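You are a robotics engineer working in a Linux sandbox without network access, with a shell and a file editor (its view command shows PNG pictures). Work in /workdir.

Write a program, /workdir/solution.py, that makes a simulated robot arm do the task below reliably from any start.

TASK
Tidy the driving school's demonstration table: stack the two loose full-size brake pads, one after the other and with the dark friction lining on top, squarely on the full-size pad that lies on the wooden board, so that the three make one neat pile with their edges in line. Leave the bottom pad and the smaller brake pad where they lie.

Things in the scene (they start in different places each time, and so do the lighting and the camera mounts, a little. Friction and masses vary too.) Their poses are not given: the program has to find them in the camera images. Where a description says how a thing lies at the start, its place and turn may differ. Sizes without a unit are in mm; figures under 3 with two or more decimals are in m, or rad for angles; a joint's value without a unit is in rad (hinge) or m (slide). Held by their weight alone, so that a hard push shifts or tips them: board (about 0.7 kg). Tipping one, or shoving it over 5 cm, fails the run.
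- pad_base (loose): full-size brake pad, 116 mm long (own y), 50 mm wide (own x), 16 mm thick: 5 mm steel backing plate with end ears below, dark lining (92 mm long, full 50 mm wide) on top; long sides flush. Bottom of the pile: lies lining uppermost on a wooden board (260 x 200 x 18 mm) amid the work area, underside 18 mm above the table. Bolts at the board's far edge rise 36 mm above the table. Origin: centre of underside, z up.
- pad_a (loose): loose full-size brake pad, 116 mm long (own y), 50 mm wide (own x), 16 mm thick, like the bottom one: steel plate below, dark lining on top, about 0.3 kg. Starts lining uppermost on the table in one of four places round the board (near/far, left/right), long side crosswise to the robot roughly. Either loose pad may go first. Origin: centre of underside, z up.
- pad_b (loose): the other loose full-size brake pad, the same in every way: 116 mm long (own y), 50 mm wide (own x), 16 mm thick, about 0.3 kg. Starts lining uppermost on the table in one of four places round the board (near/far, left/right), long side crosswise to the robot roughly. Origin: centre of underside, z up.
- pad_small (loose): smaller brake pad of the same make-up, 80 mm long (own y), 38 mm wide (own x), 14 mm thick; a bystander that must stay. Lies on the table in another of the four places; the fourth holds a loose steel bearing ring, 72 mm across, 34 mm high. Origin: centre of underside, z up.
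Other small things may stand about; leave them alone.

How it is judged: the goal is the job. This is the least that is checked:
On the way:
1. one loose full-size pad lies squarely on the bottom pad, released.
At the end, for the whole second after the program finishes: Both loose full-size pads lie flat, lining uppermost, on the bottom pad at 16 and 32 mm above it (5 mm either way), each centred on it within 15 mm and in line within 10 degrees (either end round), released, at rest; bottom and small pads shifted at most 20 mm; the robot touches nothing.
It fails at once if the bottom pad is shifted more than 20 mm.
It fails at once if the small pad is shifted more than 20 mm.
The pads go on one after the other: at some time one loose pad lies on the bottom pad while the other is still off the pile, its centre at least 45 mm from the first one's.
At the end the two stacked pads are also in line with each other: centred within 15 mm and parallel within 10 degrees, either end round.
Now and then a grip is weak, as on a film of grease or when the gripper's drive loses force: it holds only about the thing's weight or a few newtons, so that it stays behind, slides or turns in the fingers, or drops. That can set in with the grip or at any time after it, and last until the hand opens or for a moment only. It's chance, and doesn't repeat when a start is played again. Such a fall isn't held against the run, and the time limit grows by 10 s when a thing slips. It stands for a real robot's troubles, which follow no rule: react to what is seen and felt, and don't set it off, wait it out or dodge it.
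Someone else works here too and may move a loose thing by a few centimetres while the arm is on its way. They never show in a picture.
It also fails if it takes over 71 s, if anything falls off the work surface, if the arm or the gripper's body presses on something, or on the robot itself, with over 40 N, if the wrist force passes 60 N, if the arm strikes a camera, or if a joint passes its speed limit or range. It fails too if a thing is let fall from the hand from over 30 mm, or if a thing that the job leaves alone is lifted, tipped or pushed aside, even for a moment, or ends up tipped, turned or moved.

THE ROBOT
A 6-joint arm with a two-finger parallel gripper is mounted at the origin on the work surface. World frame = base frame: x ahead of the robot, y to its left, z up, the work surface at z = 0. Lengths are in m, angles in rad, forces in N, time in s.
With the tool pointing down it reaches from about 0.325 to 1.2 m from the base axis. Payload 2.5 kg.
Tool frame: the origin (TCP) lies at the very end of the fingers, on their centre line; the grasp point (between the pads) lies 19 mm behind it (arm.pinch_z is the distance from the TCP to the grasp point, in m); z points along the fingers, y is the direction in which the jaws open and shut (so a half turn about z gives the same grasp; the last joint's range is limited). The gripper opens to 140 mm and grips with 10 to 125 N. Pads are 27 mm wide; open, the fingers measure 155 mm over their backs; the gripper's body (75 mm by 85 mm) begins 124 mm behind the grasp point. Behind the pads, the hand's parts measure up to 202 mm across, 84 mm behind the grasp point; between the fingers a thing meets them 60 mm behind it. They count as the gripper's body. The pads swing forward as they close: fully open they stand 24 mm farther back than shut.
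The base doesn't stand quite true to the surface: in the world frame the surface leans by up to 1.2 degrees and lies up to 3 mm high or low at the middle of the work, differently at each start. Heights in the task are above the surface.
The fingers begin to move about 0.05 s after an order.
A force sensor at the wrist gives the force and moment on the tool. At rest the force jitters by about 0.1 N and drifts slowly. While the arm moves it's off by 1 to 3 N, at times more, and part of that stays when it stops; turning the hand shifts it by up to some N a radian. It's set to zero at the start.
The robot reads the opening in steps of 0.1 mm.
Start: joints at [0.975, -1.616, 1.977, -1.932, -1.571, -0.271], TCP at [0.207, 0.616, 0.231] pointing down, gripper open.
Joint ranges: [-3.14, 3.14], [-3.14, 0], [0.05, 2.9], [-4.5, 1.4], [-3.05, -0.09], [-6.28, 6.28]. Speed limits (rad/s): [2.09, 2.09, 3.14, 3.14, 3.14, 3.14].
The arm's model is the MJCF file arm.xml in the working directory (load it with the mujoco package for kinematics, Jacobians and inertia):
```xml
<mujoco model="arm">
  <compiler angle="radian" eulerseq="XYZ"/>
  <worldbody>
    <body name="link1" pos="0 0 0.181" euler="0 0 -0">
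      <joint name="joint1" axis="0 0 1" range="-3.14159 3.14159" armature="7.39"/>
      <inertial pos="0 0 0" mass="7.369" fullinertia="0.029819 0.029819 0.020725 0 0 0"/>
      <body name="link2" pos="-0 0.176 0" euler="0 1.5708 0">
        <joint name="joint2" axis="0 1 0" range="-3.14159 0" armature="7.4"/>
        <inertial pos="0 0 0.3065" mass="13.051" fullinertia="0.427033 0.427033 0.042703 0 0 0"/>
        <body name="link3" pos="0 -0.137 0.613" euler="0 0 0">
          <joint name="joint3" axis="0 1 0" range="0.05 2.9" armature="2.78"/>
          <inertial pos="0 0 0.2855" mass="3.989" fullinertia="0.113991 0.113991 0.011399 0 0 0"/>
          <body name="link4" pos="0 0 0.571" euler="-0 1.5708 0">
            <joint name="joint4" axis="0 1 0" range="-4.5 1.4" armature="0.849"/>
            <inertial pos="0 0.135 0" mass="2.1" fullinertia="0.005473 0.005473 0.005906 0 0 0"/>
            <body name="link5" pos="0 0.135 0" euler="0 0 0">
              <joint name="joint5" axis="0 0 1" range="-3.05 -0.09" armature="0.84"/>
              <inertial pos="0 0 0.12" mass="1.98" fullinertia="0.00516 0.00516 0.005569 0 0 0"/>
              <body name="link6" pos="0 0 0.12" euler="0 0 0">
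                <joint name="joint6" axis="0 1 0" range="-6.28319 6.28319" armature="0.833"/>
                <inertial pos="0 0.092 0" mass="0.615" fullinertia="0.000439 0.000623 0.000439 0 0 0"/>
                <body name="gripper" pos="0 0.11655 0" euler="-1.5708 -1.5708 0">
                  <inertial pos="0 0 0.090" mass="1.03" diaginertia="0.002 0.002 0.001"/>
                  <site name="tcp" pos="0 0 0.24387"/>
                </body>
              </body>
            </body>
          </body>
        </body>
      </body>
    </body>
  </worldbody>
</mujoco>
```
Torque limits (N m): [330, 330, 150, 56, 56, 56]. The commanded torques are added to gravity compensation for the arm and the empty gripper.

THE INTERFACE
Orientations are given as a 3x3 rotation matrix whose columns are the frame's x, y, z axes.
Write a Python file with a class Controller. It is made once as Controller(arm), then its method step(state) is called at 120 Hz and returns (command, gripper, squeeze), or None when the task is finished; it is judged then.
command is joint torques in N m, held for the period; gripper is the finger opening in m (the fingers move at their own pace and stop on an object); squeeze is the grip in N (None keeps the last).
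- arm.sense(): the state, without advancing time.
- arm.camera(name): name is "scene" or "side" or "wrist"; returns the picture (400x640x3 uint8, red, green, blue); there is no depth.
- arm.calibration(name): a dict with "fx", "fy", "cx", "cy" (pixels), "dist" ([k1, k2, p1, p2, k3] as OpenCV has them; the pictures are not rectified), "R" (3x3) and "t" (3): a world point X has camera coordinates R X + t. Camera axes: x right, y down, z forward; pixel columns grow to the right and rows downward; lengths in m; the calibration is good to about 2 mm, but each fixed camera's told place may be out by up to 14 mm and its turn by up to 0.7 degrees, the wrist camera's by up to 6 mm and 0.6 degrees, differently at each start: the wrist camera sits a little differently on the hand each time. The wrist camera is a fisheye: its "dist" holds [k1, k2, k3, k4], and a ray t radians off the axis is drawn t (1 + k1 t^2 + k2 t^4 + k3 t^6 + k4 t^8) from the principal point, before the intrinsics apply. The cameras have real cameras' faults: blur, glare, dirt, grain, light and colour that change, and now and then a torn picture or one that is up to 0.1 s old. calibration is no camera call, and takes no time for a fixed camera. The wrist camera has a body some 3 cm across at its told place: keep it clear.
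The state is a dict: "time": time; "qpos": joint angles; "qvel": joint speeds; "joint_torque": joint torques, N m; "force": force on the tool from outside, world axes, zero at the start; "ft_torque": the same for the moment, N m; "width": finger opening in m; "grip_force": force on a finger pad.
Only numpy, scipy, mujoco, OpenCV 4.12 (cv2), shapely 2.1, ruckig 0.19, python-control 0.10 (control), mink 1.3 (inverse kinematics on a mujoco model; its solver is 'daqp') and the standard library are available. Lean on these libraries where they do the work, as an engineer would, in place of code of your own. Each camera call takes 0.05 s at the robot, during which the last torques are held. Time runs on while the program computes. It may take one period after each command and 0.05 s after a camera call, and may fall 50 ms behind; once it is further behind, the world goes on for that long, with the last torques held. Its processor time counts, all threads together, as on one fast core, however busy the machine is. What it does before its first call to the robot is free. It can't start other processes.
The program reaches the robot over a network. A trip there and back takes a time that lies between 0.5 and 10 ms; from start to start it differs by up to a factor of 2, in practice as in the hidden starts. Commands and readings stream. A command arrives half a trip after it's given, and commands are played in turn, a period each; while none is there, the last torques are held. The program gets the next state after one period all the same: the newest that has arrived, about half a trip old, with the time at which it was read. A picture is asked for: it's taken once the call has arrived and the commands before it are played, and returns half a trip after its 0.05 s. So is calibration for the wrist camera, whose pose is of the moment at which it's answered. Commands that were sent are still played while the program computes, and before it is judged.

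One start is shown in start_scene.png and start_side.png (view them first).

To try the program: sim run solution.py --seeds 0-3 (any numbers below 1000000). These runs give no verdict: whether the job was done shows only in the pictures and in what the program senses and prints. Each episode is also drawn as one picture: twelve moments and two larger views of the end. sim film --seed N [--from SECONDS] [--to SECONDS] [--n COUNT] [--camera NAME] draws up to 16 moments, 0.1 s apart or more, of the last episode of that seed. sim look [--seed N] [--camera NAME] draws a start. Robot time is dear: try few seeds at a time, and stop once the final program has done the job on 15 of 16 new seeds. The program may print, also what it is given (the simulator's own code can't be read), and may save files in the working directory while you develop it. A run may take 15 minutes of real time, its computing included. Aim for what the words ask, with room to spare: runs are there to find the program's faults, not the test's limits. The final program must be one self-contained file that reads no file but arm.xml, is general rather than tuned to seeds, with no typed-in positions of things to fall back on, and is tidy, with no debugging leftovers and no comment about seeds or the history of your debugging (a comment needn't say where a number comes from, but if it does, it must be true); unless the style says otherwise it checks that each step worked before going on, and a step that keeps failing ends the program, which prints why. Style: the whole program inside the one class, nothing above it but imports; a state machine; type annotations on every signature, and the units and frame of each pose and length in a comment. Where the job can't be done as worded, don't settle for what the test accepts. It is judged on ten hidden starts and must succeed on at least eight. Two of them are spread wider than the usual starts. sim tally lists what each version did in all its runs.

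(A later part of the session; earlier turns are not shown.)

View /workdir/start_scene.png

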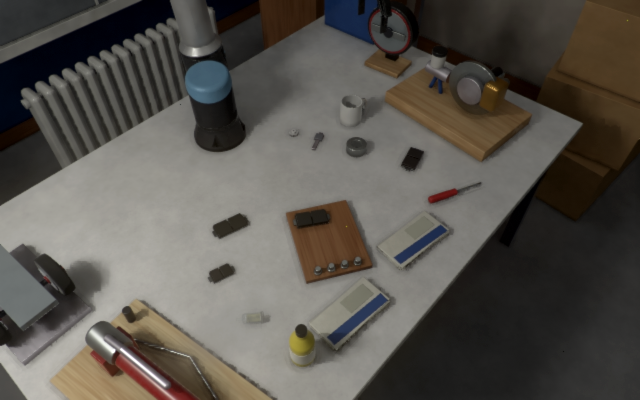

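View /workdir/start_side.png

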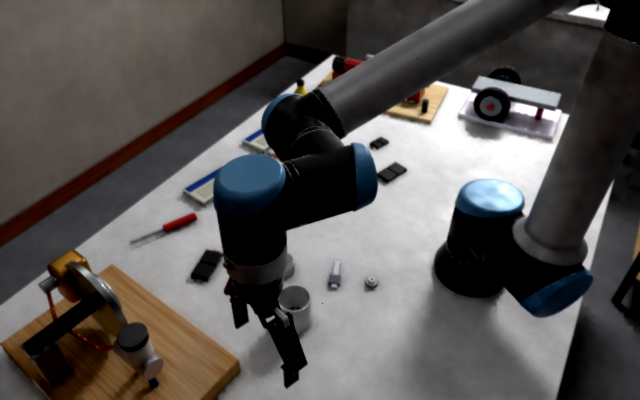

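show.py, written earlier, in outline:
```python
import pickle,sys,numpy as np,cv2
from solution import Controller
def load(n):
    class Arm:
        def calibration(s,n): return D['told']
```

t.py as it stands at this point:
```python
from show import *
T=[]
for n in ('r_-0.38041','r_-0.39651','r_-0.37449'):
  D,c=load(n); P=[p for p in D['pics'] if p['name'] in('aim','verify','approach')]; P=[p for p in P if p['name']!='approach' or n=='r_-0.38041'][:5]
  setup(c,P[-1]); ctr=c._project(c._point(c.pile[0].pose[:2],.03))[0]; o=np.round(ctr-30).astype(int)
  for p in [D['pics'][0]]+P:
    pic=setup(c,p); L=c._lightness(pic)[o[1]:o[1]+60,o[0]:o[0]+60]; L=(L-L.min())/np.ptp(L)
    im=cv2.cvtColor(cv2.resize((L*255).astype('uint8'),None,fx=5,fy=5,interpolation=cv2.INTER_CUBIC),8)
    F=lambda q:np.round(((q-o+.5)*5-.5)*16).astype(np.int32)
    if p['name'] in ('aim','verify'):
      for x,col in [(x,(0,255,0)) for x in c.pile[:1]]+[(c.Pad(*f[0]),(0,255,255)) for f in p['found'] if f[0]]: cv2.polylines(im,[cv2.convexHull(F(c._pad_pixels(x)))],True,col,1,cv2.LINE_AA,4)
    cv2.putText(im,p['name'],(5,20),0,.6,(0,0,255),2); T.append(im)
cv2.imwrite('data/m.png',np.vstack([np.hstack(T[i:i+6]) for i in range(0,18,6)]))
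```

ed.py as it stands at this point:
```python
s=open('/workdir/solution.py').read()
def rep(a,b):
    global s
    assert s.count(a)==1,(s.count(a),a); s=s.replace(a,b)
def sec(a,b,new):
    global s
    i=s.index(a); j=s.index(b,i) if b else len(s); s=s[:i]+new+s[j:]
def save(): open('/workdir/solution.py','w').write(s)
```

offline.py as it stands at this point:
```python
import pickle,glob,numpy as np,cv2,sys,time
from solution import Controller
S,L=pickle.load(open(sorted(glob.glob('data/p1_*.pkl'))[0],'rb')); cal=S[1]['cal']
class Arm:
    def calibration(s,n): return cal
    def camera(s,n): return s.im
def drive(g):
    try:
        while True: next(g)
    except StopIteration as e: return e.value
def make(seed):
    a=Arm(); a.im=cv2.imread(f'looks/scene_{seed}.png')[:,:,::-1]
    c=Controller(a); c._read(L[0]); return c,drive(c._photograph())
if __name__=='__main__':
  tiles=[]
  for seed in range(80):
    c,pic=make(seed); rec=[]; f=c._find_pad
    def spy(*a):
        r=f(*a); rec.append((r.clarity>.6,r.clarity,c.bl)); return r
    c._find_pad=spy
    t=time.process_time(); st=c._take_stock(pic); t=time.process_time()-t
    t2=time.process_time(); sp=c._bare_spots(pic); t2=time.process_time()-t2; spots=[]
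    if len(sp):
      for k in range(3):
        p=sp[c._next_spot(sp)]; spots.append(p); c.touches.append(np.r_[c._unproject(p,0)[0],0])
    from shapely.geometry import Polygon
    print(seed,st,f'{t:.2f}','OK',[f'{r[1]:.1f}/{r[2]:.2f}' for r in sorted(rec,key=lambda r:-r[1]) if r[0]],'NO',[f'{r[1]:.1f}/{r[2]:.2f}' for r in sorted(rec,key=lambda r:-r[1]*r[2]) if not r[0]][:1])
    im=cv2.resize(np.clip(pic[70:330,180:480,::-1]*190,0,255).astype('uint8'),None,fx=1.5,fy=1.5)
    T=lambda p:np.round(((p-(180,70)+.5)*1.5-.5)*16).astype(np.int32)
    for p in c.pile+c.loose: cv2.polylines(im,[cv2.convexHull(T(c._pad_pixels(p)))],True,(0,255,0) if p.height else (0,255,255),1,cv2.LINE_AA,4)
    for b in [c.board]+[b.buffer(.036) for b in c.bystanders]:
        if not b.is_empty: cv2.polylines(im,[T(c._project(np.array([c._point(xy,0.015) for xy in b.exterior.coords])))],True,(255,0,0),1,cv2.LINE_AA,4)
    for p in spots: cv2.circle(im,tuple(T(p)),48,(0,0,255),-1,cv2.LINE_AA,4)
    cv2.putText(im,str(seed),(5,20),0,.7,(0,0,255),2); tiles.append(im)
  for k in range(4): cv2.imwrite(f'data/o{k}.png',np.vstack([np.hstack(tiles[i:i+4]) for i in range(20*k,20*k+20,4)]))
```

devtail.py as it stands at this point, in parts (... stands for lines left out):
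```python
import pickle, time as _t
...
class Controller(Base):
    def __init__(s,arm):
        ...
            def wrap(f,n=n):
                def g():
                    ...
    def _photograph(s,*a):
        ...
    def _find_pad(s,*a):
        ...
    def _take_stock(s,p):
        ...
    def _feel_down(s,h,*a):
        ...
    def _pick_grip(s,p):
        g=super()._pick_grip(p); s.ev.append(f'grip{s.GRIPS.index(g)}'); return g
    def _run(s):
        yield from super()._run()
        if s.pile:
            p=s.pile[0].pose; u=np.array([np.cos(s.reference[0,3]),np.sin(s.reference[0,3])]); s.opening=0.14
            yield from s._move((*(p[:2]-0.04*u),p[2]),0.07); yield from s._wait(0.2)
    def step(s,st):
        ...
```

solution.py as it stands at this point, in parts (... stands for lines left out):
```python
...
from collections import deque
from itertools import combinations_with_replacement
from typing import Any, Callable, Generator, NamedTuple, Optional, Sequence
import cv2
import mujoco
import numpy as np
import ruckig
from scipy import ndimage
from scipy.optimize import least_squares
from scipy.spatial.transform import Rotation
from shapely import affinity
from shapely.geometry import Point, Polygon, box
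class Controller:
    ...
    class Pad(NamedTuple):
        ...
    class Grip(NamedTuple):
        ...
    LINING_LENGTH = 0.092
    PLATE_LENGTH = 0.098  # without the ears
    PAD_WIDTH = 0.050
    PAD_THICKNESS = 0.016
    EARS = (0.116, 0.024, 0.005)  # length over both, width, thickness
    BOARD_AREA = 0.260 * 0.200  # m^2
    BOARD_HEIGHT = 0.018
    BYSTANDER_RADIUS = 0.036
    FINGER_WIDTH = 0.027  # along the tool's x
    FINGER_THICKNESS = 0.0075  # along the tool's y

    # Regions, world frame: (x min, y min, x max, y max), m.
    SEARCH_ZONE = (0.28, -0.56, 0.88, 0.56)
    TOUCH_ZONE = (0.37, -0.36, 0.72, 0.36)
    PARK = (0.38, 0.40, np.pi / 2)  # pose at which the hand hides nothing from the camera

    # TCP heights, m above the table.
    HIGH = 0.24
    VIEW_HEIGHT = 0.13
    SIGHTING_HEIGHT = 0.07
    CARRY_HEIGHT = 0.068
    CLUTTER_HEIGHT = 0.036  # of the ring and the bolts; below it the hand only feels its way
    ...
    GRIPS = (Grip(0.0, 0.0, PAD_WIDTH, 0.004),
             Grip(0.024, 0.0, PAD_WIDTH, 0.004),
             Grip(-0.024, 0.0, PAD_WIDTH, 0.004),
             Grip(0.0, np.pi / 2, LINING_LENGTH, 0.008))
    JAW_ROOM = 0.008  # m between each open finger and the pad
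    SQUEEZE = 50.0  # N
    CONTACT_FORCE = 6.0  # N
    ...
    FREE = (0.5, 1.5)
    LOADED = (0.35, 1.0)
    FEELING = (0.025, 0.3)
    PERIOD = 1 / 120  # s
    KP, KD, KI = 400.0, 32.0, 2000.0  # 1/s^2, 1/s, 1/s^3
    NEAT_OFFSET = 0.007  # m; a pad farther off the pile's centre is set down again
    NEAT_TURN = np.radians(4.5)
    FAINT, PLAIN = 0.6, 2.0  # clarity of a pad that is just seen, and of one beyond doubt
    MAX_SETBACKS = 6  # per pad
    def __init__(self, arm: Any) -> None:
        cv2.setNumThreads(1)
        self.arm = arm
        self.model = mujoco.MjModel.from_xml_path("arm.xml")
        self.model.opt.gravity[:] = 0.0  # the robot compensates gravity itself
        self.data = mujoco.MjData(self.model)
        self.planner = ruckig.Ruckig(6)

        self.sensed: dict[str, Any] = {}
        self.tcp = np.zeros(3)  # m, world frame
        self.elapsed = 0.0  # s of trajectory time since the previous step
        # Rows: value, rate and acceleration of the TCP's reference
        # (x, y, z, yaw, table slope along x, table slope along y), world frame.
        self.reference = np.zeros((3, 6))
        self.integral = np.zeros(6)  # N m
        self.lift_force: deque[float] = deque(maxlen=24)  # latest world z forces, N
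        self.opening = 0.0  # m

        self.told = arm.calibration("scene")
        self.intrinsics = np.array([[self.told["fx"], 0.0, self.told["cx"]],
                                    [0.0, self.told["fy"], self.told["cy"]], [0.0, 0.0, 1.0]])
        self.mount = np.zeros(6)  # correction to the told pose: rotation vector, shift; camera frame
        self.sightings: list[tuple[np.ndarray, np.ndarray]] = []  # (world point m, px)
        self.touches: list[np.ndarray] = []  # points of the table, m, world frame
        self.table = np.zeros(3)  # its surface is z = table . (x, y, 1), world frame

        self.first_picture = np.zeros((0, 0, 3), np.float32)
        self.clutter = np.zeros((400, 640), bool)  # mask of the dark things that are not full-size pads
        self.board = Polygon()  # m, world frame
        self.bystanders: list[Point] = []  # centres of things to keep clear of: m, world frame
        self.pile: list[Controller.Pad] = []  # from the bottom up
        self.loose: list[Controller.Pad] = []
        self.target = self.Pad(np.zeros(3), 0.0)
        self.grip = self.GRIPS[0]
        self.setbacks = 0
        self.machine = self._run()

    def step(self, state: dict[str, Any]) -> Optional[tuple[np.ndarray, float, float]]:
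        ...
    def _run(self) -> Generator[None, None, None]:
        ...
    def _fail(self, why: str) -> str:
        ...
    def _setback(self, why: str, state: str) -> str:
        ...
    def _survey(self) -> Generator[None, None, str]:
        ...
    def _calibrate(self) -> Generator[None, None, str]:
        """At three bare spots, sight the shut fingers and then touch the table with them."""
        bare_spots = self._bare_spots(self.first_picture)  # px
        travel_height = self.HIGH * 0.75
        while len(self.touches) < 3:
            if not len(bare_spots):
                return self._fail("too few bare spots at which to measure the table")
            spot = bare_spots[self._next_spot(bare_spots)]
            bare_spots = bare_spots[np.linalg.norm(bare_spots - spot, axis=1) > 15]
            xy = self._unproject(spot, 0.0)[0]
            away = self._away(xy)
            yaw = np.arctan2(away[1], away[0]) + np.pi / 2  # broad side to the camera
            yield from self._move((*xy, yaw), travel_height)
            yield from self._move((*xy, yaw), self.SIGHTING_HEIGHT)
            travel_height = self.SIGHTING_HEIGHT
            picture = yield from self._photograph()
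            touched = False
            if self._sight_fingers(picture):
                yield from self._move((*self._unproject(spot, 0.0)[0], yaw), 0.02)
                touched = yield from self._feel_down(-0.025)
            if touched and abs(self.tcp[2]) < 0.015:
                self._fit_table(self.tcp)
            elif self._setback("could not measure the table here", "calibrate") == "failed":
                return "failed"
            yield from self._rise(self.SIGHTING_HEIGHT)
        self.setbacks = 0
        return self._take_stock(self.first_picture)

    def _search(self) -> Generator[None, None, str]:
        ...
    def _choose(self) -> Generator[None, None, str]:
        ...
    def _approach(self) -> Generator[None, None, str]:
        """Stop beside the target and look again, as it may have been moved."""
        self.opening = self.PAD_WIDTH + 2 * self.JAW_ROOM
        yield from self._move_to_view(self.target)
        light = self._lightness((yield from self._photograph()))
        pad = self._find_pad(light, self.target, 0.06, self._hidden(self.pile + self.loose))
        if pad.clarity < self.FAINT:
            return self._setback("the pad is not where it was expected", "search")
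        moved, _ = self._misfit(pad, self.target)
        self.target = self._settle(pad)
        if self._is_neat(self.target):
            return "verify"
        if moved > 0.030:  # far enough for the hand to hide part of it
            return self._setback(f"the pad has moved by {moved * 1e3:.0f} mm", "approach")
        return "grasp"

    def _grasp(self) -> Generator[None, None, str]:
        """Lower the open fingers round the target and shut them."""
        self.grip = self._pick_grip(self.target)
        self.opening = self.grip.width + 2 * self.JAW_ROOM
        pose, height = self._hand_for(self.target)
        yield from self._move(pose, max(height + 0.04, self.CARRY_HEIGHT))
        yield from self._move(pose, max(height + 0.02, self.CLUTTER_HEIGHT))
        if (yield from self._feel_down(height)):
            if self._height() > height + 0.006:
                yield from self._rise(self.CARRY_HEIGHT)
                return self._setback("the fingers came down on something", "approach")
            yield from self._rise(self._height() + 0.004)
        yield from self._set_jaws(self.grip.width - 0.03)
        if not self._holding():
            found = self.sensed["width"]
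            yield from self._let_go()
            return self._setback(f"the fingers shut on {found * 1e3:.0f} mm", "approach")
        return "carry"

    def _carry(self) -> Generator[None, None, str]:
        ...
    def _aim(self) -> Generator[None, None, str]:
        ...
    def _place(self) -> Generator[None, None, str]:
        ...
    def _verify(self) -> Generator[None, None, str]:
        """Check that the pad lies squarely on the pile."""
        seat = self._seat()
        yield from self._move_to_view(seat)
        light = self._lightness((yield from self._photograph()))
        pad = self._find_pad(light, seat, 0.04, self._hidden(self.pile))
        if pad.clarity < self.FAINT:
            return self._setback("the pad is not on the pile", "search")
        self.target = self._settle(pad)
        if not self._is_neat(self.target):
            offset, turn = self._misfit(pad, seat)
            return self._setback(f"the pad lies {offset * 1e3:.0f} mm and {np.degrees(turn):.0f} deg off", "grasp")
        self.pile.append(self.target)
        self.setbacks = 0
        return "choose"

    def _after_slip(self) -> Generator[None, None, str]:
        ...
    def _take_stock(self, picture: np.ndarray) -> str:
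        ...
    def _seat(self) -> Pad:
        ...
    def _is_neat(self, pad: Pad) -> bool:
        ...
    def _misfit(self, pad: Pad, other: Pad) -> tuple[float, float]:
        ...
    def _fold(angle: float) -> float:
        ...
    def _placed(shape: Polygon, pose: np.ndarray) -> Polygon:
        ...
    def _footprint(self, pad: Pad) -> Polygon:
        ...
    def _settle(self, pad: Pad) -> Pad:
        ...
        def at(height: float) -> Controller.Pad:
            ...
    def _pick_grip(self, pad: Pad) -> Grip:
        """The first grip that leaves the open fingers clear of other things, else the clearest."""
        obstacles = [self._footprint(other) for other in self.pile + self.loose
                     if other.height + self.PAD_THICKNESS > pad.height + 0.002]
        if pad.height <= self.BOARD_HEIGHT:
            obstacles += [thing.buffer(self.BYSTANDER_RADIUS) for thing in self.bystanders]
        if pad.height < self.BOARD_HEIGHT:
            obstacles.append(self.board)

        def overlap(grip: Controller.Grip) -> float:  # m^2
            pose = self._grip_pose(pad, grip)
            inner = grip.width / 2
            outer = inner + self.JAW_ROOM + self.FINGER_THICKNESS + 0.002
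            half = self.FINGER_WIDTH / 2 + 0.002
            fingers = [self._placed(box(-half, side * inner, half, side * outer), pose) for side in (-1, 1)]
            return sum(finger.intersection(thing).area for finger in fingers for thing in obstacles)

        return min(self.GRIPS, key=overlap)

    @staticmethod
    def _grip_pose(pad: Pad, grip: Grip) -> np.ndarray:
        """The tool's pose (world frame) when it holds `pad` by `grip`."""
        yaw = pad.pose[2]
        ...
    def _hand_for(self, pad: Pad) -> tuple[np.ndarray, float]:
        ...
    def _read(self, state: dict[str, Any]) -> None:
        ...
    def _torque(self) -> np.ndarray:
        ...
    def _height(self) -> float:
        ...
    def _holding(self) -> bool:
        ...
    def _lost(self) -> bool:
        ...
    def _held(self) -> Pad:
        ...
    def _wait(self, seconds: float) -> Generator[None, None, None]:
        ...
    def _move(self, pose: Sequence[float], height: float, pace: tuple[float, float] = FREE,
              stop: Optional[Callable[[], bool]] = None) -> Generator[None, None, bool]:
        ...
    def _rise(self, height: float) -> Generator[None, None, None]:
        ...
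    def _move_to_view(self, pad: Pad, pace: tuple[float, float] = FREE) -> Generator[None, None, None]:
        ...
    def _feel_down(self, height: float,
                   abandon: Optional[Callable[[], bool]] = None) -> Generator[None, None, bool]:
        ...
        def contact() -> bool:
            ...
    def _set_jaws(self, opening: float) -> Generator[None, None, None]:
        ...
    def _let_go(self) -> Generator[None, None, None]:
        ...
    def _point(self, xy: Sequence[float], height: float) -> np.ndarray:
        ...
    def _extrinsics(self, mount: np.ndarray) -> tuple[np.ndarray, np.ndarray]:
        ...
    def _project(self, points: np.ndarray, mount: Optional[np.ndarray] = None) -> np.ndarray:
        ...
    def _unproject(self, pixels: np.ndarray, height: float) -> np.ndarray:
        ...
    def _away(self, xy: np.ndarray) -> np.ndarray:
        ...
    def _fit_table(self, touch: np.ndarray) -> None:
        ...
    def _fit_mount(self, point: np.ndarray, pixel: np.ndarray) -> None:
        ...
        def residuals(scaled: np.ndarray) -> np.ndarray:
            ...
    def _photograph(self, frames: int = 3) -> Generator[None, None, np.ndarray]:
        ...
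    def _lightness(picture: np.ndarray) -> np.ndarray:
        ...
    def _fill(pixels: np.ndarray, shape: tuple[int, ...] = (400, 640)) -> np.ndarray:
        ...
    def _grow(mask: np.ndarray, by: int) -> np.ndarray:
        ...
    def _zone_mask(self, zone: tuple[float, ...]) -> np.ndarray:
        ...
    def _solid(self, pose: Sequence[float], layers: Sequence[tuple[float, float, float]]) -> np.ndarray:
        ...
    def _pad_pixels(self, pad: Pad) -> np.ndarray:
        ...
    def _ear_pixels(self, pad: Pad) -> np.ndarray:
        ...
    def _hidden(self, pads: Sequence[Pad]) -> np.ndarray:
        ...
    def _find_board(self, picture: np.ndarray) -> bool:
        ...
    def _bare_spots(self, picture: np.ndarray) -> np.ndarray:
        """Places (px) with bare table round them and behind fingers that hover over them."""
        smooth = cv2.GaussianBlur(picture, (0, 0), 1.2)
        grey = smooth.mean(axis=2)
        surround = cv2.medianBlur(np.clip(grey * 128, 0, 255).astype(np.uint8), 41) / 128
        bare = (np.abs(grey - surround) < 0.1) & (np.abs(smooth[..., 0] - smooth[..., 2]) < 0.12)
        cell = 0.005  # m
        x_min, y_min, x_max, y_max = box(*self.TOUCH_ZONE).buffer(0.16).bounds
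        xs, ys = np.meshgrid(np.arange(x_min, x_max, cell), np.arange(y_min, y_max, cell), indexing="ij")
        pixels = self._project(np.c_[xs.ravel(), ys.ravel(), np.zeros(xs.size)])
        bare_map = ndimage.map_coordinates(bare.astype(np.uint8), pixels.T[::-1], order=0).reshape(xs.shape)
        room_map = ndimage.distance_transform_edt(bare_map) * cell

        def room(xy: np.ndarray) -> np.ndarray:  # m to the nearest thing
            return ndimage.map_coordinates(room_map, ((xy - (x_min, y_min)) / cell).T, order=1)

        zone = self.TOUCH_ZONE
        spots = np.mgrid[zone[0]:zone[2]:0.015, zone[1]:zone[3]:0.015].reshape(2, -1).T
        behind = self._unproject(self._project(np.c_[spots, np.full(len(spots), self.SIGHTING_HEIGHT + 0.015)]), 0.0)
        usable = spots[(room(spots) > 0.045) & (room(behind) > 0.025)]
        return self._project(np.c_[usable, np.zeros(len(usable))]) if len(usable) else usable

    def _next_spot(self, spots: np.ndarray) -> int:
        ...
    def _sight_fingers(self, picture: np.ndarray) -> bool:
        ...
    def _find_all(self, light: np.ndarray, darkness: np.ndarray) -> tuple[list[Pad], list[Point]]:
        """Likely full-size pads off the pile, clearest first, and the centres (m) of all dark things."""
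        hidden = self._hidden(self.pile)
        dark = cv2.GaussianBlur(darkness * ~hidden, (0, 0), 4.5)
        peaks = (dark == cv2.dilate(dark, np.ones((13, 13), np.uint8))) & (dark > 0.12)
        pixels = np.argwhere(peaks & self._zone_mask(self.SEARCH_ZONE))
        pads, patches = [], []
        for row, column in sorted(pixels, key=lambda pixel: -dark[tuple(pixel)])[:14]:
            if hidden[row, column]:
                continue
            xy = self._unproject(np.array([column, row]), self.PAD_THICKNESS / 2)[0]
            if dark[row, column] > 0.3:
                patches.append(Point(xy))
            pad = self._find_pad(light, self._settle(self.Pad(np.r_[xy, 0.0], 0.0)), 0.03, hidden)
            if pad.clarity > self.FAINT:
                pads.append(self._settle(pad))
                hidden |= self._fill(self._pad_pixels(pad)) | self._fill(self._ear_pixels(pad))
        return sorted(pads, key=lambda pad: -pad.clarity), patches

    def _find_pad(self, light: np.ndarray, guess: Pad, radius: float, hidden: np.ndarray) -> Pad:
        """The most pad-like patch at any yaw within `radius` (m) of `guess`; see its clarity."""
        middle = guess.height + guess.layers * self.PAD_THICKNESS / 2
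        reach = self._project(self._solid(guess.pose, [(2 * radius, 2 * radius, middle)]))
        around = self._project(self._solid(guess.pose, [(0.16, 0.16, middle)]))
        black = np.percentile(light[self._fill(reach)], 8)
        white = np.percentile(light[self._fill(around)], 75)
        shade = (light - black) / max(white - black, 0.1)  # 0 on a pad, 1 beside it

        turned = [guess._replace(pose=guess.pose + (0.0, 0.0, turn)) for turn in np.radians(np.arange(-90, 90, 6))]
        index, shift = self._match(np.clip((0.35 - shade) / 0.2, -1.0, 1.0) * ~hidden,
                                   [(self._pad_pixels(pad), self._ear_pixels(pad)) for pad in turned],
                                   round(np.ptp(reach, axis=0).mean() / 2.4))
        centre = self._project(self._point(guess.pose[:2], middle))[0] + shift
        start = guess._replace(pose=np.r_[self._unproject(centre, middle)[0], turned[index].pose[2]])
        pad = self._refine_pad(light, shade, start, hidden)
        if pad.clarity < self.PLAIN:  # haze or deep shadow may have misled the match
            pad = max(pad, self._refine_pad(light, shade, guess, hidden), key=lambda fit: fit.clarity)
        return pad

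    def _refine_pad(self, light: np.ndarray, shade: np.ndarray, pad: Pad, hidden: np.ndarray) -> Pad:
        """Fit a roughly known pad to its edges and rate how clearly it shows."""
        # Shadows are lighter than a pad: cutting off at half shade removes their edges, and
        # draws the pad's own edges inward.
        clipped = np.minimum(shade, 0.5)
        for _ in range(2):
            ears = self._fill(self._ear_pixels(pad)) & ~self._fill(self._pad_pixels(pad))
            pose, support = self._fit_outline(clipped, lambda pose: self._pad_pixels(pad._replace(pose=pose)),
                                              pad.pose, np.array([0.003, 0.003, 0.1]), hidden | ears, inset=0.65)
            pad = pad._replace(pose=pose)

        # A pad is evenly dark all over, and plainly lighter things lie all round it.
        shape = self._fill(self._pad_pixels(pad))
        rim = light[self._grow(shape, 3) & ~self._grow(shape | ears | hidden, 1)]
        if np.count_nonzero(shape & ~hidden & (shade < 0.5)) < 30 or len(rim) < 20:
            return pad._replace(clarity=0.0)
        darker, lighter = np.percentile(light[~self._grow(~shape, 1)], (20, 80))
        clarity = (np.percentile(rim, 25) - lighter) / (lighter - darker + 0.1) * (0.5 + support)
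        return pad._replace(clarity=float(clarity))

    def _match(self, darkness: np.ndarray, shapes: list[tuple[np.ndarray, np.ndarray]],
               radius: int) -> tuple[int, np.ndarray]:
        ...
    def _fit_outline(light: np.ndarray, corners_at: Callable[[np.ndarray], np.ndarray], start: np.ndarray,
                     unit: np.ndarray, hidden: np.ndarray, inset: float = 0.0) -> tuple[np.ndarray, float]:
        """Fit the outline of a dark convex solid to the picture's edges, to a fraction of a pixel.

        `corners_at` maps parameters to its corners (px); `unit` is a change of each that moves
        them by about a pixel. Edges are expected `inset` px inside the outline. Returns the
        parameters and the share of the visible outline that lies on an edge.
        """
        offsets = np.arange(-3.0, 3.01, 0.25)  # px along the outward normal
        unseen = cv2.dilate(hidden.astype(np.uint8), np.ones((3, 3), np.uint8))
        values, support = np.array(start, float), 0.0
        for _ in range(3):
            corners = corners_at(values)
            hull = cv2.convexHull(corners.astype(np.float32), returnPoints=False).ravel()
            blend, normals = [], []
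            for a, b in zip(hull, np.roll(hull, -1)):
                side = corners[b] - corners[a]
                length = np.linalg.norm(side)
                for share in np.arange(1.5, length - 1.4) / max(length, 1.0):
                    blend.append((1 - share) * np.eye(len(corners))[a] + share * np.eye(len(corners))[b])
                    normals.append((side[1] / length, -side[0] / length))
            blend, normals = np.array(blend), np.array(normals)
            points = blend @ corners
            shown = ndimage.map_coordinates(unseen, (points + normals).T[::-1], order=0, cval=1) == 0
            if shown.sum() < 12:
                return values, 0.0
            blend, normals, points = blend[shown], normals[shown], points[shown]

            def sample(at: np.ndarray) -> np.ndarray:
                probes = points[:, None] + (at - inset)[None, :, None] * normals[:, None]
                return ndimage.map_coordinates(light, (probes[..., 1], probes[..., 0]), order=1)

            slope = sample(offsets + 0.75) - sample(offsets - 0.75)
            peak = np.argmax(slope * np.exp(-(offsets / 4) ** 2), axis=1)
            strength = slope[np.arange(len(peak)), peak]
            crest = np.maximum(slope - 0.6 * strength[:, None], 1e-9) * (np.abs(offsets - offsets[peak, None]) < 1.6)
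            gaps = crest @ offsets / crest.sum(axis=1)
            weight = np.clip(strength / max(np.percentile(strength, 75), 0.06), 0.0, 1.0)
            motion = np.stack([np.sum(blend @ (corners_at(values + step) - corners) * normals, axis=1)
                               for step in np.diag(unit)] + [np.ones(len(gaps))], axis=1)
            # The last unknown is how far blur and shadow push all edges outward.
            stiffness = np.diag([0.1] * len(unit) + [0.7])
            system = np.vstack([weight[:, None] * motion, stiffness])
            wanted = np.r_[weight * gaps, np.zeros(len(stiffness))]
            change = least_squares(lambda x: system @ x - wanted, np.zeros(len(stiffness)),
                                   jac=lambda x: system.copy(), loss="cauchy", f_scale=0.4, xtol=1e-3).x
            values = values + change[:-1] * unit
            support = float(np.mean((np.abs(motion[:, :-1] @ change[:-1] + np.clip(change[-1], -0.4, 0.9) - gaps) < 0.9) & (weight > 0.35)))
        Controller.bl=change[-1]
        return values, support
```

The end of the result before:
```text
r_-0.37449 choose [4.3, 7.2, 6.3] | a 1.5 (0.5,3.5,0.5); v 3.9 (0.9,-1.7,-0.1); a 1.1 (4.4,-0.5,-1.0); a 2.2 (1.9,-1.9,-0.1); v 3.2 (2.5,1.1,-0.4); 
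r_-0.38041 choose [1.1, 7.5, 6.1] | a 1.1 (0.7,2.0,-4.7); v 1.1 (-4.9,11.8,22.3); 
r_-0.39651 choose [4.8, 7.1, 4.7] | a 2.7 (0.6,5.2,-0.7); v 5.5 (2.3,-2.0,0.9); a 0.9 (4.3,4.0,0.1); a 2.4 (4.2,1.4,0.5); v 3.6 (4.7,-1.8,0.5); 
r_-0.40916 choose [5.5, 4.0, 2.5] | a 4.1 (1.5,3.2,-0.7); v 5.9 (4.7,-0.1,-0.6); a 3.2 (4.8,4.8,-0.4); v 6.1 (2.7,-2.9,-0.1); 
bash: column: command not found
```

```bash
cd /workdir; python offline.py | tr -d "'," | awk '{printf "%s %s %s %s %s %s | ", $1,$2,$5,$6,$7,$8; if(NR%2==0) print ""}'; cat > t.py <<'E'
from show import *
D,c=load('r_-0.38041')
f=c._refine_pad
def spy(*a):
    r=f(*a); d=r.pose-c.pile[0].pose; print('  ',round(r.clarity,2),d.round(4)); return r
c._refine_pad=spy
for p in D['pics'][6:]:
  if p['name'] in('verify','approach'):
    pic=setup(c,p); c.clutter=p['clutter']; print(p['name']); c._find_pad(c._lightness(pic),c._seat(),.04,c._hidden(c.pile))
E
python t.py
```

```text
0 choose [7.3/-0.23 7.0/-0.24 5.2/0.16] NO | 1 choose [6.2/-0.12 5.4/-0.33 5.2/-0.38] NO | 
2 choose [7.3/-0.23 5.9/-0.22 5.5/0.55 0.9/0.33 | 3 choose [6.3/-0.18 5.7/0.26 3.8/0.65 0.7/0.63] | 
4 choose [8.3/-0.38 6.6/0.01 3.3/-0.11 1.0/-0.18 | 5 choose [6.1/0.01 5.3/-0.16 4.0/-0.12 1.9/0.68 | 
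6 choose [6.4/-0.31 5.6/-0.27 4.7/-0.48 0.6/1.12] | 7 choose [10.1/-0.28 8.4/-0.23 6.1/-0.19 1.5/-1.36 | 
8 choose [7.8/-0.31 5.4/-0.12 5.2/-0.46 0.8/-1.51 | 9 choose [7.7/-0.13 7.7/-0.06 5.8/-0.16 1.2/0.10 | 
10 choose [8.6/-0.10 7.5/-0.04 5.4/0.35] NO | 11 choose [9.3/-0.35 6.8/-0.21 5.1/-0.36 1.1/-1.48 | 
12 choose [5.5/-0.09 4.9/-0.09 4.5/-0.52] NO | 13 choose [6.6/-0.43 6.1/0.06 5.3/-0.55 1.3/0.75 | 
14 choose [6.1/0.11 5.5/-0.41 4.3/-0.24 0.9/-0.07 | 15 choose [6.5/0.09 5.9/-0.21 5.8/0.04 1.1/0.42 | 
16 choose [4.9/-0.34 3.4/0.17 2.5/0.25 0.9/0.67 | 17 choose [5.9/-0.20 5.6/-0.51 5.3/0.10 0.8/-0.90 | 
18 choose [8.3/-0.23 4.5/-0.45 3.3/0.42 1.8/0.59 | 19 choose [6.6/-0.38 6.1/-0.19 4.0/-0.30 1.1/-1.45 | 
20 choose [5.9/-0.29 4.4/-0.11 4.0/-0.38 0.8/-0.86] | 21 choose [9.4/-0.27 6.7/0.28 4.7/-0.11] NO | 
22 choose [6.3/-0.09 4.8/-0.26 4.4/-0.41] NO | 23 choose [7.7/-0.16 7.4/-0.39 6.1/-0.47] NO | 
24 choose [9.4/-0.33 5.0/-0.57 4.6/-0.09 1.1/-2.38] | 25 choose [6.5/-0.08 5.6/0.14 2.8/0.22 1.2/0.96 | 
26 choose [8.9/-0.41 6.4/0.51 6.3/-0.27 1.3/-1.02 | 27 choose [6.7/-0.41 6.7/-0.52 6.6/-0.08] NO | 
28 choose [9.0/-0.33 5.8/0.24 5.2/-0.09] NO | 29 choose [7.7/-0.27 5.2/-0.25 4.1/-0.30 1.2/-0.57 | 
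30 choose [5.3/-0.79 4.2/0.03 3.9/-0.10 1.2/-0.33 | 31 choose [6.8/-0.26 4.6/0.43 4.5/0.10 0.8/0.79] | 
32 choose [5.4/0.23 4.3/-0.18 4.1/-0.46 0.7/0.00 | 33 choose [8.7/-0.17 8.4/-0.29 8.4/-0.13] NO | 
34 choose [7.4/-0.19 6.1/-0.12 4.5/-0.02 0.6/-0.98] | 35 choose [7.1/-0.39 5.9/-0.37 5.5/0.31 1.4/-1.01 | 
36 choose [9.2/-0.38 6.4/-0.53 4.8/0.21] NO | 37 choose [9.3/-0.28 7.4/-0.18 5.6/-0.44] NO | 
38 choose [6.3/-0.16 6.1/-0.32 5.5/-0.22 1.1/1.48 | 39 choose [7.0/-0.34 5.5/0.17 5.0/-0.63 0.7/1.36] | 
40 choose [6.9/-0.03 6.7/0.05 5.9/-0.12] NO | 41 choose [9.0/-0.13 7.7/-0.40 5.0/-0.18 0.6/1.34] | 
42 choose [6.4/-0.17 5.3/0.07 5.1/0.19 0.6/0.19] | 43 choose [8.4/-0.27 5.9/0.15 5.1/-0.49 1.8/0.78 | 
44 choose [4.2/-0.01 4.2/-0.45 3.6/0.34 0.8/-0.43 | 45 choose [7.0/-0.26 6.4/0.01 5.1/-0.37] NO | 
46 choose [7.9/-0.11 7.8/-0.11 5.8/-0.04 0.9/0.06] | 47 choose [8.2/-0.33 7.6/-0.21 6.4/-0.28] NO | 
48 choose [5.6/-0.43 4.0/-0.15 3.9/0.19] NO | 49 choose [5.8/0.11 4.3/1.59 4.3/-0.32 1.1/-0.00 | 
50 choose [6.9/-0.32 6.7/0.25 5.1/0.20 0.8/-1.47] | 51 choose [6.8/-0.24 6.2/-0.02 1.0/-0.34] NO | 
52 choose [6.0/0.09 5.6/-0.46 4.3/-0.14 1.0/1.30 | 53 choose [5.4/-0.52 5.3/0.02 4.5/0.08 0.8/0.05 | 
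54 choose [7.9/-0.41 4.7/0.37 3.6/-0.00 0.8/2.37 | 55 choose [5.3/-0.32 4.9/0.26 3.3/-0.06] NO | 
56 choose [7.8/-0.22 4.0/-0.32 4.0/0.02 1.2/0.09 | 57 choose [8.2/-0.17 6.5/-0.41 3.8/-0.19 0.9/0.96 | 
58 choose [7.9/-0.32 6.7/0.31 5.1/0.17 0.9/-0.26 | 59 choose [7.5/-0.33 6.3/-0.33 4.4/0.21 0.7/0.05] | 
60 choose [8.0/-0.51 5.9/-0.54 3.8/-0.26] NO | 61 choose [5.7/-0.30 5.1/0.10 4.6/-0.61] NO | 
62 choose [6.7/-0.30 6.6/-0.07 5.4/-0.22] NO | 63 choose [8.1/-0.12 4.2/-0.59 2.9/-0.60] NO | 
64 choose [4.7/-0.00 3.9/-0.03 3.7/0.14 1.0/-0.14 | 65 choose [6.9/0.07 5.9/0.02 4.6/-0.09] NO | 
66 choose [7.7/-0.35 7.0/-0.38 5.9/0.22 1.2/0.74 | 67 choose [4.6/-0.10 4.3/-0.26 3.0/-0.87 1.0/0.27] | 
68 choose [6.5/-0.41 4.7/-0.45 4.5/-0.20 0.6/-1.94] | 69 choose [4.6/0.00 4.3/-0.31 4.2/-0.02 1.2/0.43 | 
70 choose [7.0/-0.36 5.5/-0.21 4.4/-0.58] NO | 71 choose [9.0/-0.10 7.3/-0.19 5.7/-0.34 1.1/1.21] | 
72 choose [5.8/-0.32 5.4/-0.15 2.3/-0.26] NO | 73 choose [6.0/-0.07 6.0/-0.12 3.5/-0.31] NO | 
74 choose [5.9/-0.38 4.5/-0.25 4.0/0.25 1.2/1.03 | 75 choose [4.6/-0.09 4.1/-0.06 4.0/-0.33] NO | 
76 choose [6.6/-0.49 4.9/-0.42 4.9/-0.59 1.2/-1.04 | 77 choose [7.1/-0.50 5.6/-0.53 4.3/0.01] NO | 
78 choose [8.1/-0.22 5.5/0.34 5.3/-0.35 1.3/-0.01 | 79 choose [7.3/-0.15 6.6/-0.36 6.3/0.01] NO | 
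verify
   1.07 [-0.0049  0.0118  0.3894]
   0.42 [-0.0013  0.0011  0.0496]
approach
   0.76 [-0.0048  0.0037  0.6506]
   0.44 [0.0003 0.0004 0.0388]
approach
   0.95 [-0.0015  0.0111  0.3817]
   0.41 [0.0019 0.0004 0.0667]
approach
   0.77 [-0.0071  0.0119  0.3877]
   0.33 [ 0.007   0.0018 -0.0055]
approach
   0.99 [-0.0061  0.0009  0.6394]
   0.5 [0.0045 0.0011 0.0694]
```

```bash
cd /workdir; python - <<'E'
from ed import *
sec("    def _find_pad(","        turned = [",'''    def _shade(self, light: np.ndarray, pad: Pad, radius: float) -> np.ndarray:
        """The picture scaled to 0 on a pad that lies within `radius` (m) of `pad` and 1 beside it."""
        middle = pad.height + pad.layers * self.PAD_THICKNESS / 2
        near, around = (self._fill(self._project(self._solid(pad.pose, [(side, side, middle)])))
                        for side in (2 * radius, 0.16))
        black, white = np.percentile(light[near], 8), np.percentile(light[around], 75)
        return (light - black) / max(white - black, 0.1)

    def _find_pad(self, light: np.ndarray, guess: Pad, radius: float, hidden: np.ndarray) -> Pad:
        """The most pad-like patch at any yaw within `radius` (m) of `guess`; see its clarity."""
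        middle = guess.height + guess.layers * self.PAD_THICKNESS / 2
        centre = self._point(guess.pose[:2], middle)
        rotation, shift = self._extrinsics(self.mount)
        reach = round(radius * self.told["fx"] / (rotation @ centre + shift)[2])  # px
''')
sec("        index, shift = self._match(np.clip((0.35","    def _refine_pad(",'''        darkness = np.clip((0.35 - self._shade(light, guess, radius)) / 0.2, -1.0, 1.0) * ~hidden
        index, slide = self._match(darkness, [(self._pad_pixels(pad), self._ear_pixels(pad)) for pad in turned], reach)
        xy = self._unproject(self._project(centre) + slide, middle)[0]
        return self._refine_pad(light, guess._replace(pose=np.r_[xy, turned[index].pose[2]]), hidden)

''')
rep("def _refine_pad(self, light: np.ndarray, shade: np.ndarray, pad: Pad,","def _refine_pad(self, light: np.ndarray, pad: Pad,")
rep("        clipped = np.minimum(shade, 0.5)\n","        shade = np.minimum(self._shade(light, pad, 0.03), 0.5)\n")
rep("self._fit_outline(clipped,","self._fit_outline(shade,")
rep("inset=0.65","inset=0.8")
rep("np.clip(change[-1], -0.4, 0.9)","np.clip(change[-1], -0.4, 1.0)")
rep('''        pad = self._find_pad(light, seat, 0.04, self._hidden(self.pile))
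        if pad.clarity < self.FAINT:
            return self._setback("the pad is not on the pile", "search")
        self.target = self._settle(pad)
''','''        hidden = self._hidden(self.pile)
        pad = self._find_pad(light, seat, 0.04, hidden)
        if pad.clarity < self.PLAIN:
            # In haze the pile's shadow can outscore the pad: look for its edges where it was put.
            put = self._refine_pad(light, seat, hidden)
            if self._is_neat(put) and put.clarity > max(pad.clarity, self.FAINT) / 3:
                pad = put
            elif pad.clarity < self.FAINT:
                return self._setback("the pad is not on the pile", "search")
        self.target = self._settle(pad)
''')
rep("        self.setbacks = 0\n        self.machine","        self.blocked: list[Controller.Grip] = []  # grips that failed on the target as it lies\n        self.setbacks = 0\n        self.machine")
rep('''        if self._is_neat(self.target):
            return "verify"
''','''        if moved > self.JAW_ROOM:
            self.blocked = []
        if self._is_neat(self.target):
            return "verify"
''')
rep('''        self.grip = self._pick_grip(self.target)
''','''        self.grip = self._pick_grip(self.target)
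        self.blocked.append(self.grip)  # until it has worked
''')
rep('''"approach")
        return "carry"''','''"approach")
        self.blocked = []
        return "carry"''')
rep("return min(self.GRIPS, key=overlap)","return min(self.GRIPS, key=lambda grip: (grip in self.blocked, overlap(grip)))")
rep("The first grip that leaves","The first untried grip that leaves")
rep("TOUCH_ZONE = (0.37, -0.36, 0.72, 0.36)","TOUCH_ZONE = (0.38, -0.33, 0.72, 0.33)")
rep("(room(spots) > 0.045) & (room(behind) > 0.025)","(room(spots) > 0.05) & (room(behind) > 0.03)")
rep("        Controller.bl=change[-1]\n","")
save()
t=open('offline.py').read().replace("c.bl)","0)").replace("f'{t:.2f}'","f'{Polygon([x[:2] for x in c.touches]).area:.3f}:{len(sp)}'")
open('offline.py','w').write(t)
t=open('devtail.py').read()
t=t.replace("yield from s._move((*(p[:2]-0.04*u),p[2]),0.07)","u=np.array([np.cos(s.reference[0,3]),np.sin(s.reference[0,3])]); v=np.array([u[1],-u[0]]); s.opening=0.11; yield from s._move((*(p[:2]-0.09*u+0.0*v),s.reference[0,3]),0.05)")
t=t.replace("    def _run(s):","""    def _carry(s):
        if not FAULTS or len(s.pile)!=FAULTS[0][0]: return (yield from super()._carry())
        _,kind,a,b,turn,h=FAULTS.pop(0); p=s.pile[0].pose; u=np.array([np.cos(p[2]),np.sin(p[2])]); v=np.array([-u[1],u[0]])
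        if v@s._away(p[:2])<0: v=-v
        xy=p[:2]+a*u+b*v
        if kind=='edge':
            from shapely.ops import nearest_points
            e=np.array(nearest_points(s.board.exterior,Point(s.target.pose[:2]))[0].coords[0]); d=s.target.pose[:2]-e; xy=e+a*d/np.linalg.norm(d); p=np.r_[0,0,np.arctan2(d[1],d[0])]
        yield from s._rise(0.07); yield from s._move((*xy,p[2]+turn),0.075,s.LOADED); yield from s._feel_down(h); yield from s._set_jaws(0.08); s.opening=0.066
        print('FAULT',kind,a,b,turn,round(s._height(),3)); return (yield from s._after_slip())
    def _run(s):""")
open('devtail.py','w').write(t)
E
python offline.py | tr -d "'," | awk '{printf "%s %s %s %s %s %s %s| ", $1,$2,$3,$5,$6,$7,$8; if(NR%3==0) print ""}' | sed 's,/0.00,,g'
cat > go.sh <<'E'
(cat solution.py; echo "FAULTS=${2:-[]}"; cat devtail.py) > dev.py; sim run dev.py --seeds $1 | grep -v "^  printed\|drawn"
E
bash go.sh 51; bash go.sh 0 "[(1,'side',0.0,0.058,0.0,0.024),(2,'lean',0.0,-0.036,0.1,0.045)]"; bash go.sh 2 "[(1,'edge',0.012,0,0.5,0.02),(2,'on',0.018,0.004,0.35,0.05)]"
```

```text
0 choose 0.109:132 [7.3 7.0 5.1] NO| 1 choose 0.100:275 [6.3 5.4 5.2] NO| 2 choose 0.109:77 [7.3 5.9 5.5 1.0| 
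3 choose 0.103:192 [5.8 5.5 3.9 0.7]| 4 choose 0.106:118 [8.5 6.6 3.3 1.0]| 5 choose 0.102:147 [6.3 5.3 4.0 1.7| 
6 choose 0.084:210 [6.3 5.6 4.7] NO| 7 choose 0.099:241 [9.8 8.4 6.2 1.5| 8 choose 0.102:143 [7.8 5.4 5.2 0.9| 
9 choose 0.106:156 [7.6 7.6 5.7 1.3| 10 choose 0.109:199 [8.7 7.6 5.4] NO| 11 choose 0.094:295 [9.3 6.8 5.1 1.1| 
12 choose 0.094:210 [5.5 5.0 4.5] NO| 13 choose 0.108:81 [6.6 6.1 5.3 0.7| 14 choose 0.054:121 [6.2 5.6 4.4 1.0| 
15 choose 0.108:190 [6.6 5.8 5.7 1.1| 16 choose 0.092:227 [5.0 3.3 2.5 0.9| 17 choose 0.109:185 [5.9 5.6 5.4 1.1| 
18 choose 0.104:114 [8.4 4.4 3.3 1.8| 19 choose 0.108:216 [6.6 6.1 4.0 1.1| 20 choose 0.106:141 [5.9 4.5 4.0 0.9]| 
21 choose 0.109:185 [9.4 6.7 4.7] NO| 22 choose 0.097:233 [6.2 4.7 4.4] NO| 23 choose 0.078:111 [7.8 7.6 6.1] NO| 
24 choose 0.068:157 [9.4 5.1 4.6 1.0]| 25 choose 0.090:88 [6.5 5.6 2.8 1.0| 26 choose 0.108:187 [8.9 6.3 6.3 1.5| 
27 choose 0.104:106 [7.0 6.8 6.6] NO| 28 choose 0.104:232 [9.0 5.5 5.2] NO| 29 choose 0.109:152 [8.0 5.3 4.1 1.1| 
30 choose 0.077:180 [5.3 4.2 3.9 1.1| 31 choose 0.094:192 [6.9 4.7 4.6 0.8]| 32 choose 0.097:94 [5.3 4.2 4.1 0.7| 
33 choose 0.072:130 [8.7 8.5 8.5] NO| 34 choose 0.089:180 [7.4 6.1 4.5 0.6]| 35 choose 0.086:202 [7.1 6.0 5.5 1.4| 
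36 choose 0.109:126 [9.4 6.4 4.9] NO| 37 choose 0.104:146 [9.2 7.5 5.6] NO| 38 choose 0.103:136 [6.4 6.0 5.5 0.7| 
39 choose 0.094:251 [7.1 5.6 5.0 0.7]| 40 choose 0.095:92 [6.9 6.7 6.0] NO| 41 choose 0.090:209 [9.0 7.7 5.0 0.7]| 
42 choose 0.102:87 [6.2 5.2 5.0] NO| 43 choose 0.098:154 [8.4 5.9 5.1 1.3| 44 choose 0.085:118 [4.2 4.2 3.6 0.8| 
45 choose 0.096:154 [7.1 6.5 5.4] NO| 46 choose 0.097:152 [7.9 7.8 5.8 0.9]| 47 choose 0.109:151 [8.2 7.5 6.6] NO| 
48 choose 0.109:77 [5.6 4.1 3.9] NO| 49 choose 0.109:114 [5.8 4.3 4.3 1.0| 50 choose 0.108:149 [6.9 6.8 5.1 0.8]| 
51 choose 0.084:203 [6.8 6.2 1.0] NO| 52 choose 0.094:123 [6.1 5.6 4.3 1.0| 53 choose 0.091:112 [5.4 5.3 4.6 0.9| 
54 choose 0.099:85 [7.8 4.7 3.6 0.9| 55 choose 0.100:253 [5.4 4.8 3.3] NO| 56 choose 0.099:121 [7.9 4.0 4.0 1.2| 
57 choose 0.079:67 [8.3 6.5 3.8 0.9| 58 choose 0.100:138 [7.9 6.6 5.0 0.8| 59 choose 0.084:170 [7.5 6.4 4.4 0.7]| 
60 choose 0.092:156 [7.9 5.8 3.8 0.6]| 61 choose 0.109:107 [5.8 5.1 4.6] NO| 62 choose 0.105:176 [6.8 6.5 5.0 0.7]| 
63 choose 0.094:261 [8.1 4.2 2.9 0.7]| 64 choose 0.107:168 [4.7 3.9 3.7 1.0]| 65 choose 0.108:152 [7.0 5.9 4.6] NO| 
66 choose 0.109:163 [7.9 7.0 5.9 1.2| 67 choose 0.097:94 [4.7 4.3 3.0 1.0]| 68 choose 0.088:143 [6.5 4.8 4.5 0.6]| 
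69 choose 0.090:119 [4.4 4.4 4.3 1.2| 70 choose 0.099:240 [7.1 5.5 4.1] NO| 71 choose 0.109:189 [9.1 7.3 5.7 1.1| 
72 choose 0.109:116 [5.9 5.4 2.3] NO| 73 choose 0.099:171 [6.0 6.0 3.5] NO| 74 choose 0.109:124 [6.0 4.5 4.1 1.2| 
75 choose 0.098:139 [4.5 4.2 4.0 0.7]| 76 choose 0.090:137 [6.6 5.0 4.9 1.1| 77 choose 0.102:143 [7.1 5.4 4.3 0.6]| 
78 choose 0.089:110 [8.3 5.5 4.9 1.3| 79 choose 0.109:179 [7.3 6.6 6.3] NO| seed 51: ran (48.29 s, 1.43 s of it while the program computed)
  peaks (forces smoothed over 0.04 s; joint_speed as a share of its limit): {'wrist_N': 20.85, 'joint_speed': 0.86}
     stock [([0.481, -0.108, 0.534], 1.03), ([0.341, -0.256, -1.237], 7.82), ([0.618, 0.3, -0.764], 6.27)] table [ 0.0094 -0.0111 -0.0061] resid [-0.07  0.09  0.09 -0.05 -0.   -0.03] raw [5.2 2.8 5.9 2.5 6.1 2.7]
     14.0 approach 7.3 h0.000 d=(-0.5,0.7) 0.3deg
     19.3 aim 1.0 h0.018 d=(-2.4,4.0) -7.3deg
     20.5 aim 1.1 h0.018 d=(-1.3,1.0) 0.5deg
     24.2 verify 0.7 h0.034 d=(-9.2,1.3) 38.7deg
     26.0 approach 5.7 h0.000 d=(0.3,0.1) -0.1deg
     31.7 aim 0.2 h0.018 d=(-2.6,52.6) 86.2deg
     32.9 aim 0.1 h0.018 d=(3.2,13.6) 0.9deg
    32.9 s: the pile is not to be seen
     33.3 aim 0.5 h0.018 d=(-6.1,10.7) 22.0deg
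     33.7 aim 0.5 h0.018 d=(-5.1,10.9) 22.3deg
    33.7 s: the pile is not to be seen
     34.1 aim 0.3 h0.018 d=(-13.4,16.4) -1.7deg
     34.5 aim 0.2 h0.018 d=(-13.2,15.9) -2.4deg
    34.5 s: the pile is not to be seen
     34.9 aim 0.4 h0.018 d=(2.8,2.7) 0.1deg
     38.2 verify 0.4 h0.050 d=(-0.5,3.6) 6.9deg
    38.2 s: the pad is not on the pile
     40.1 search 0.6 h0.018 d=(-19.0,-51.9) 38.3deg
     stock [([0.481, -0.108, 0.534], 1.03), ([0.48, -0.108, 0.573], 0.46), ([0.477, -0.104, 0.669], 0.61)] table [ 0.0094 -0.0111 -0.0061] resid [-0.07  0.09  0.09 -0.05 -0.   -0.03] raw [5.2 2.8 5.9 2.5 6.1 2.7]
     42.1 approach 0.5 h0.050 d=(2.2,1.2) 1.1deg
    42.1 s: the pad is not where it was expected
    44.0 s: not all three full-size pads are to be seen
     stock [([0.481, -0.108, 0.534], 1.03), ([0.48, -0.108, 0.573], 0.46)] table [ 0.0094 -0.0111 -0.0061] resid [-0.07  0.09  0.09 -0.05 -0.   -0.03] raw [5.2 2.8 5.9 2.5 6.1 2.7]
    44.9 s: giving up: too many setbacks with one pad, the last: not all three full-size pads are to be seen
     stock [([0.481, -0.108, 0.534], 1.03), ([0.48, -0.108, 0.573], 0.46)] table [ 0.0094 -0.0111 -0.0061] resid [-0.07  0.09  0.09 -0.05 -0.   -0.03] raw [5.2 2.8 5.9 2.5 6.1 2.7]
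    surv@0.0 cali@0.6 [hit 19.7] [hit 29.6] [hit 26.3] choo@12.2 appr@12.5 gras@14.0 grip0 [free 0.0] carr@17.0 aim@18.9 plac@21.2 [hit 8.3] veri@23.2 choo@24.2 appr@24.3 gras@26.0 grip0 [free 0.0] carr@29.0 aim@31.3 aim@32.9 aim@33.7 aim@34.5 plac@34.9 [hit 8.5] veri@37.2 sear@38.2 choo@40.1 appr@40.3 sear@42.1 sear@44.0
    r_-0.38041
1 run
seed 0: ran (61.3 s, 0.99 s of it while the program computed)
  peaks (forces smoothed over 0.04 s; joint_speed as a share of its limit): {'wrist_N': 22.66, 'joint_speed': 0.68}
    10.4 s: could not measure the table here
    13.6 s: not all three full-size pads are to be seen
     stock [] table [-0.0007  0.0111  0.0031] resid [-0.11  0.08  0.   -0.03  0.1  -0.03] raw [-0.7  6.1  0.9  6.4  1.3  5.8]
     16.8 search 7.1 h0.000 d=(-3.7,-1.6) 56.3deg
     16.8 search 8.3 h0.000 d=(0.6,12.9) 82.1deg
     16.8 search 5.1 h0.018 d=(-4.1,-1.0) -2.9deg
     stock [([0.476, -0.023, -0.05], 5.1), ([0.563, -0.303, 1.432], 8.35), ([0.652, 0.215, 0.983], 7.14)] table [-0.0007  0.0111  0.0031] resid [-0.11  0.08  0.   -0.03  0.1  -0.03] raw [-0.7  6.1  0.9  6.4  1.3  5.8]
     19.3 approach 6.9 h0.000 d=(0.1,-0.2) -0.1deg
    FAULT side 0.0 0.058 0.0 0.024
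    27.5 s: the pad slipped out of the fingers
     28.5 approach 5.0 h0.018 d=(-0.5,1.7) 1.1deg
     33.3 aim 3.7 h0.018 d=(-2.4,-17.1) -0.0deg
     35.1 aim 4.8 h0.018 d=(-0.9,-17.4) 0.4deg
     40.3 verify 3.0 h0.034 d=(1.1,3.9) 0.4deg
     41.9 approach 6.8 h0.000 d=(-0.1,0.1) 0.1deg
    FAULT lean 0.0 -0.036 0.1 0.052
    48.6 s: the pad slipped out of the fingers
     49.6 approach 5.1 h0.034 d=(-12.7,-95.1) -42.8deg
    49.6 s: the pad has moved by 96 mm
     51.0 approach 4.6 h0.000 d=(1.4,0.4) 0.2deg
     56.0 aim 2.9 h0.018 d=(2.3,2.7) -0.2deg
     58.9 verify 2.3 h0.050 d=(-1.9,1.4) 2.5deg
    59.0 s: the pile is complete
    surv@0.0 cali@0.6 [hit 31.1] [hit 19.9] [hit 23.4] sear@13.6 choo@16.8 appr@17.1 gras@19.3 grip0 [free 0.0] carr@22.2 [free 0.0] appr@27.5 gras@28.5 grip3 [free 0.0] carr@31.7 aim@32.9 plac@36.6 [hit 8.6] veri@38.5 choo@40.3 appr@40.3 gras@41.9 grip0 [free 0.0] carr@44.8 [hit 7.1] appr@48.6 appr@49.6 gras@51.0 grip0 [free 0.0] carr@54.0 aim@55.6 plac@56.0 [hit 8.5] veri@57.9 choo@58.9
    r_-0.37658
1 run
seed 2: ran (58.64 s, 0.6 s of it while the program computed)
  peaks (forces smoothed over 0.04 s; joint_speed as a share of its limit): {'wrist_N': 19.1, 'joint_speed': 0.85}; upsets: ['pad_a was moved 19 mm at 12.6 s']
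    8.2 s: could not measure the table here
     stock [([0.518, 0.012, -0.585], 5.63), ([0.601, 0.272, -1.608], 7.47), ([0.428, -0.149, 1.409], 5.57)] table [ 0.0032  0.0139 -0.0021] resid [-0.02  0.03 -0.03  0.05  0.12 -0.   -0.08 -0.07] raw [-1.7  4.5 -2.4  4.7 -2.1  4.6 -2.8  3.7]
     17.5 approach 6.0 h0.000 d=(16.4,-9.6) -0.1deg
    FAULT edge 0.012 0 0.5 0.02
    25.2 s: the pad slipped out of the fingers
     26.1 approach 3.4 h0.009 d=(1.6,-0.1) 7.8deg
     30.8 aim 3.0 h0.018 d=(-2.9,2.3) -0.3deg
     33.3 verify 3.3 h0.034 d=(10.7,-2.4) 5.5deg
    33.3 s: the pad lies 11 mm and 5 deg off
     37.1 aim 4.2 h0.018 d=(-3.1,2.4) 0.3deg
     40.1 verify 3.2 h0.034 d=(1.3,2.9) 1.3deg
     41.6 approach 7.6 h0.000 d=(-0.0,0.0) -0.0deg
    FAULT on 0.018 0.004 0.35 0.052
    48.4 s: the pad slipped out of the fingers
     49.4 approach 3.2 h0.050 d=(-15.8,22.9) -0.2deg
     53.4 aim 2.6 h0.018 d=(-3.2,3.5) -0.4deg
     56.3 verify 2.9 h0.050 d=(1.6,1.9) 0.2deg
    56.3 s: the pile is complete
    surv@0.0 cali@0.6 [hit 29.4] [hit 36.8] [hit 18.1] [hit 23.6] choo@15.8 appr@16.2 gras@17.5 grip0 [free 0.0] carr@20.5 [free 0.2] appr@25.2 gras@26.1 grip2 [hit 2.5] carr@28.8 aim@30.4 plac@30.8 [hit 21.5] veri@32.3 gras@33.3 grip0 [free 0.0] carr@35.7 aim@36.7 plac@37.1 [hit 8.5] veri@39.1 choo@40.1 appr@40.1 gras@41.6 grip0 [free 0.0] carr@44.6 [hit 2.2] appr@48.4 gras@49.4 grip0 [free 0.0] carr@51.8 aim@53.0 plac@53.4 [hit 8.5] veri@55.3 choo@56.3
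    r_-0.38294
1 run
```

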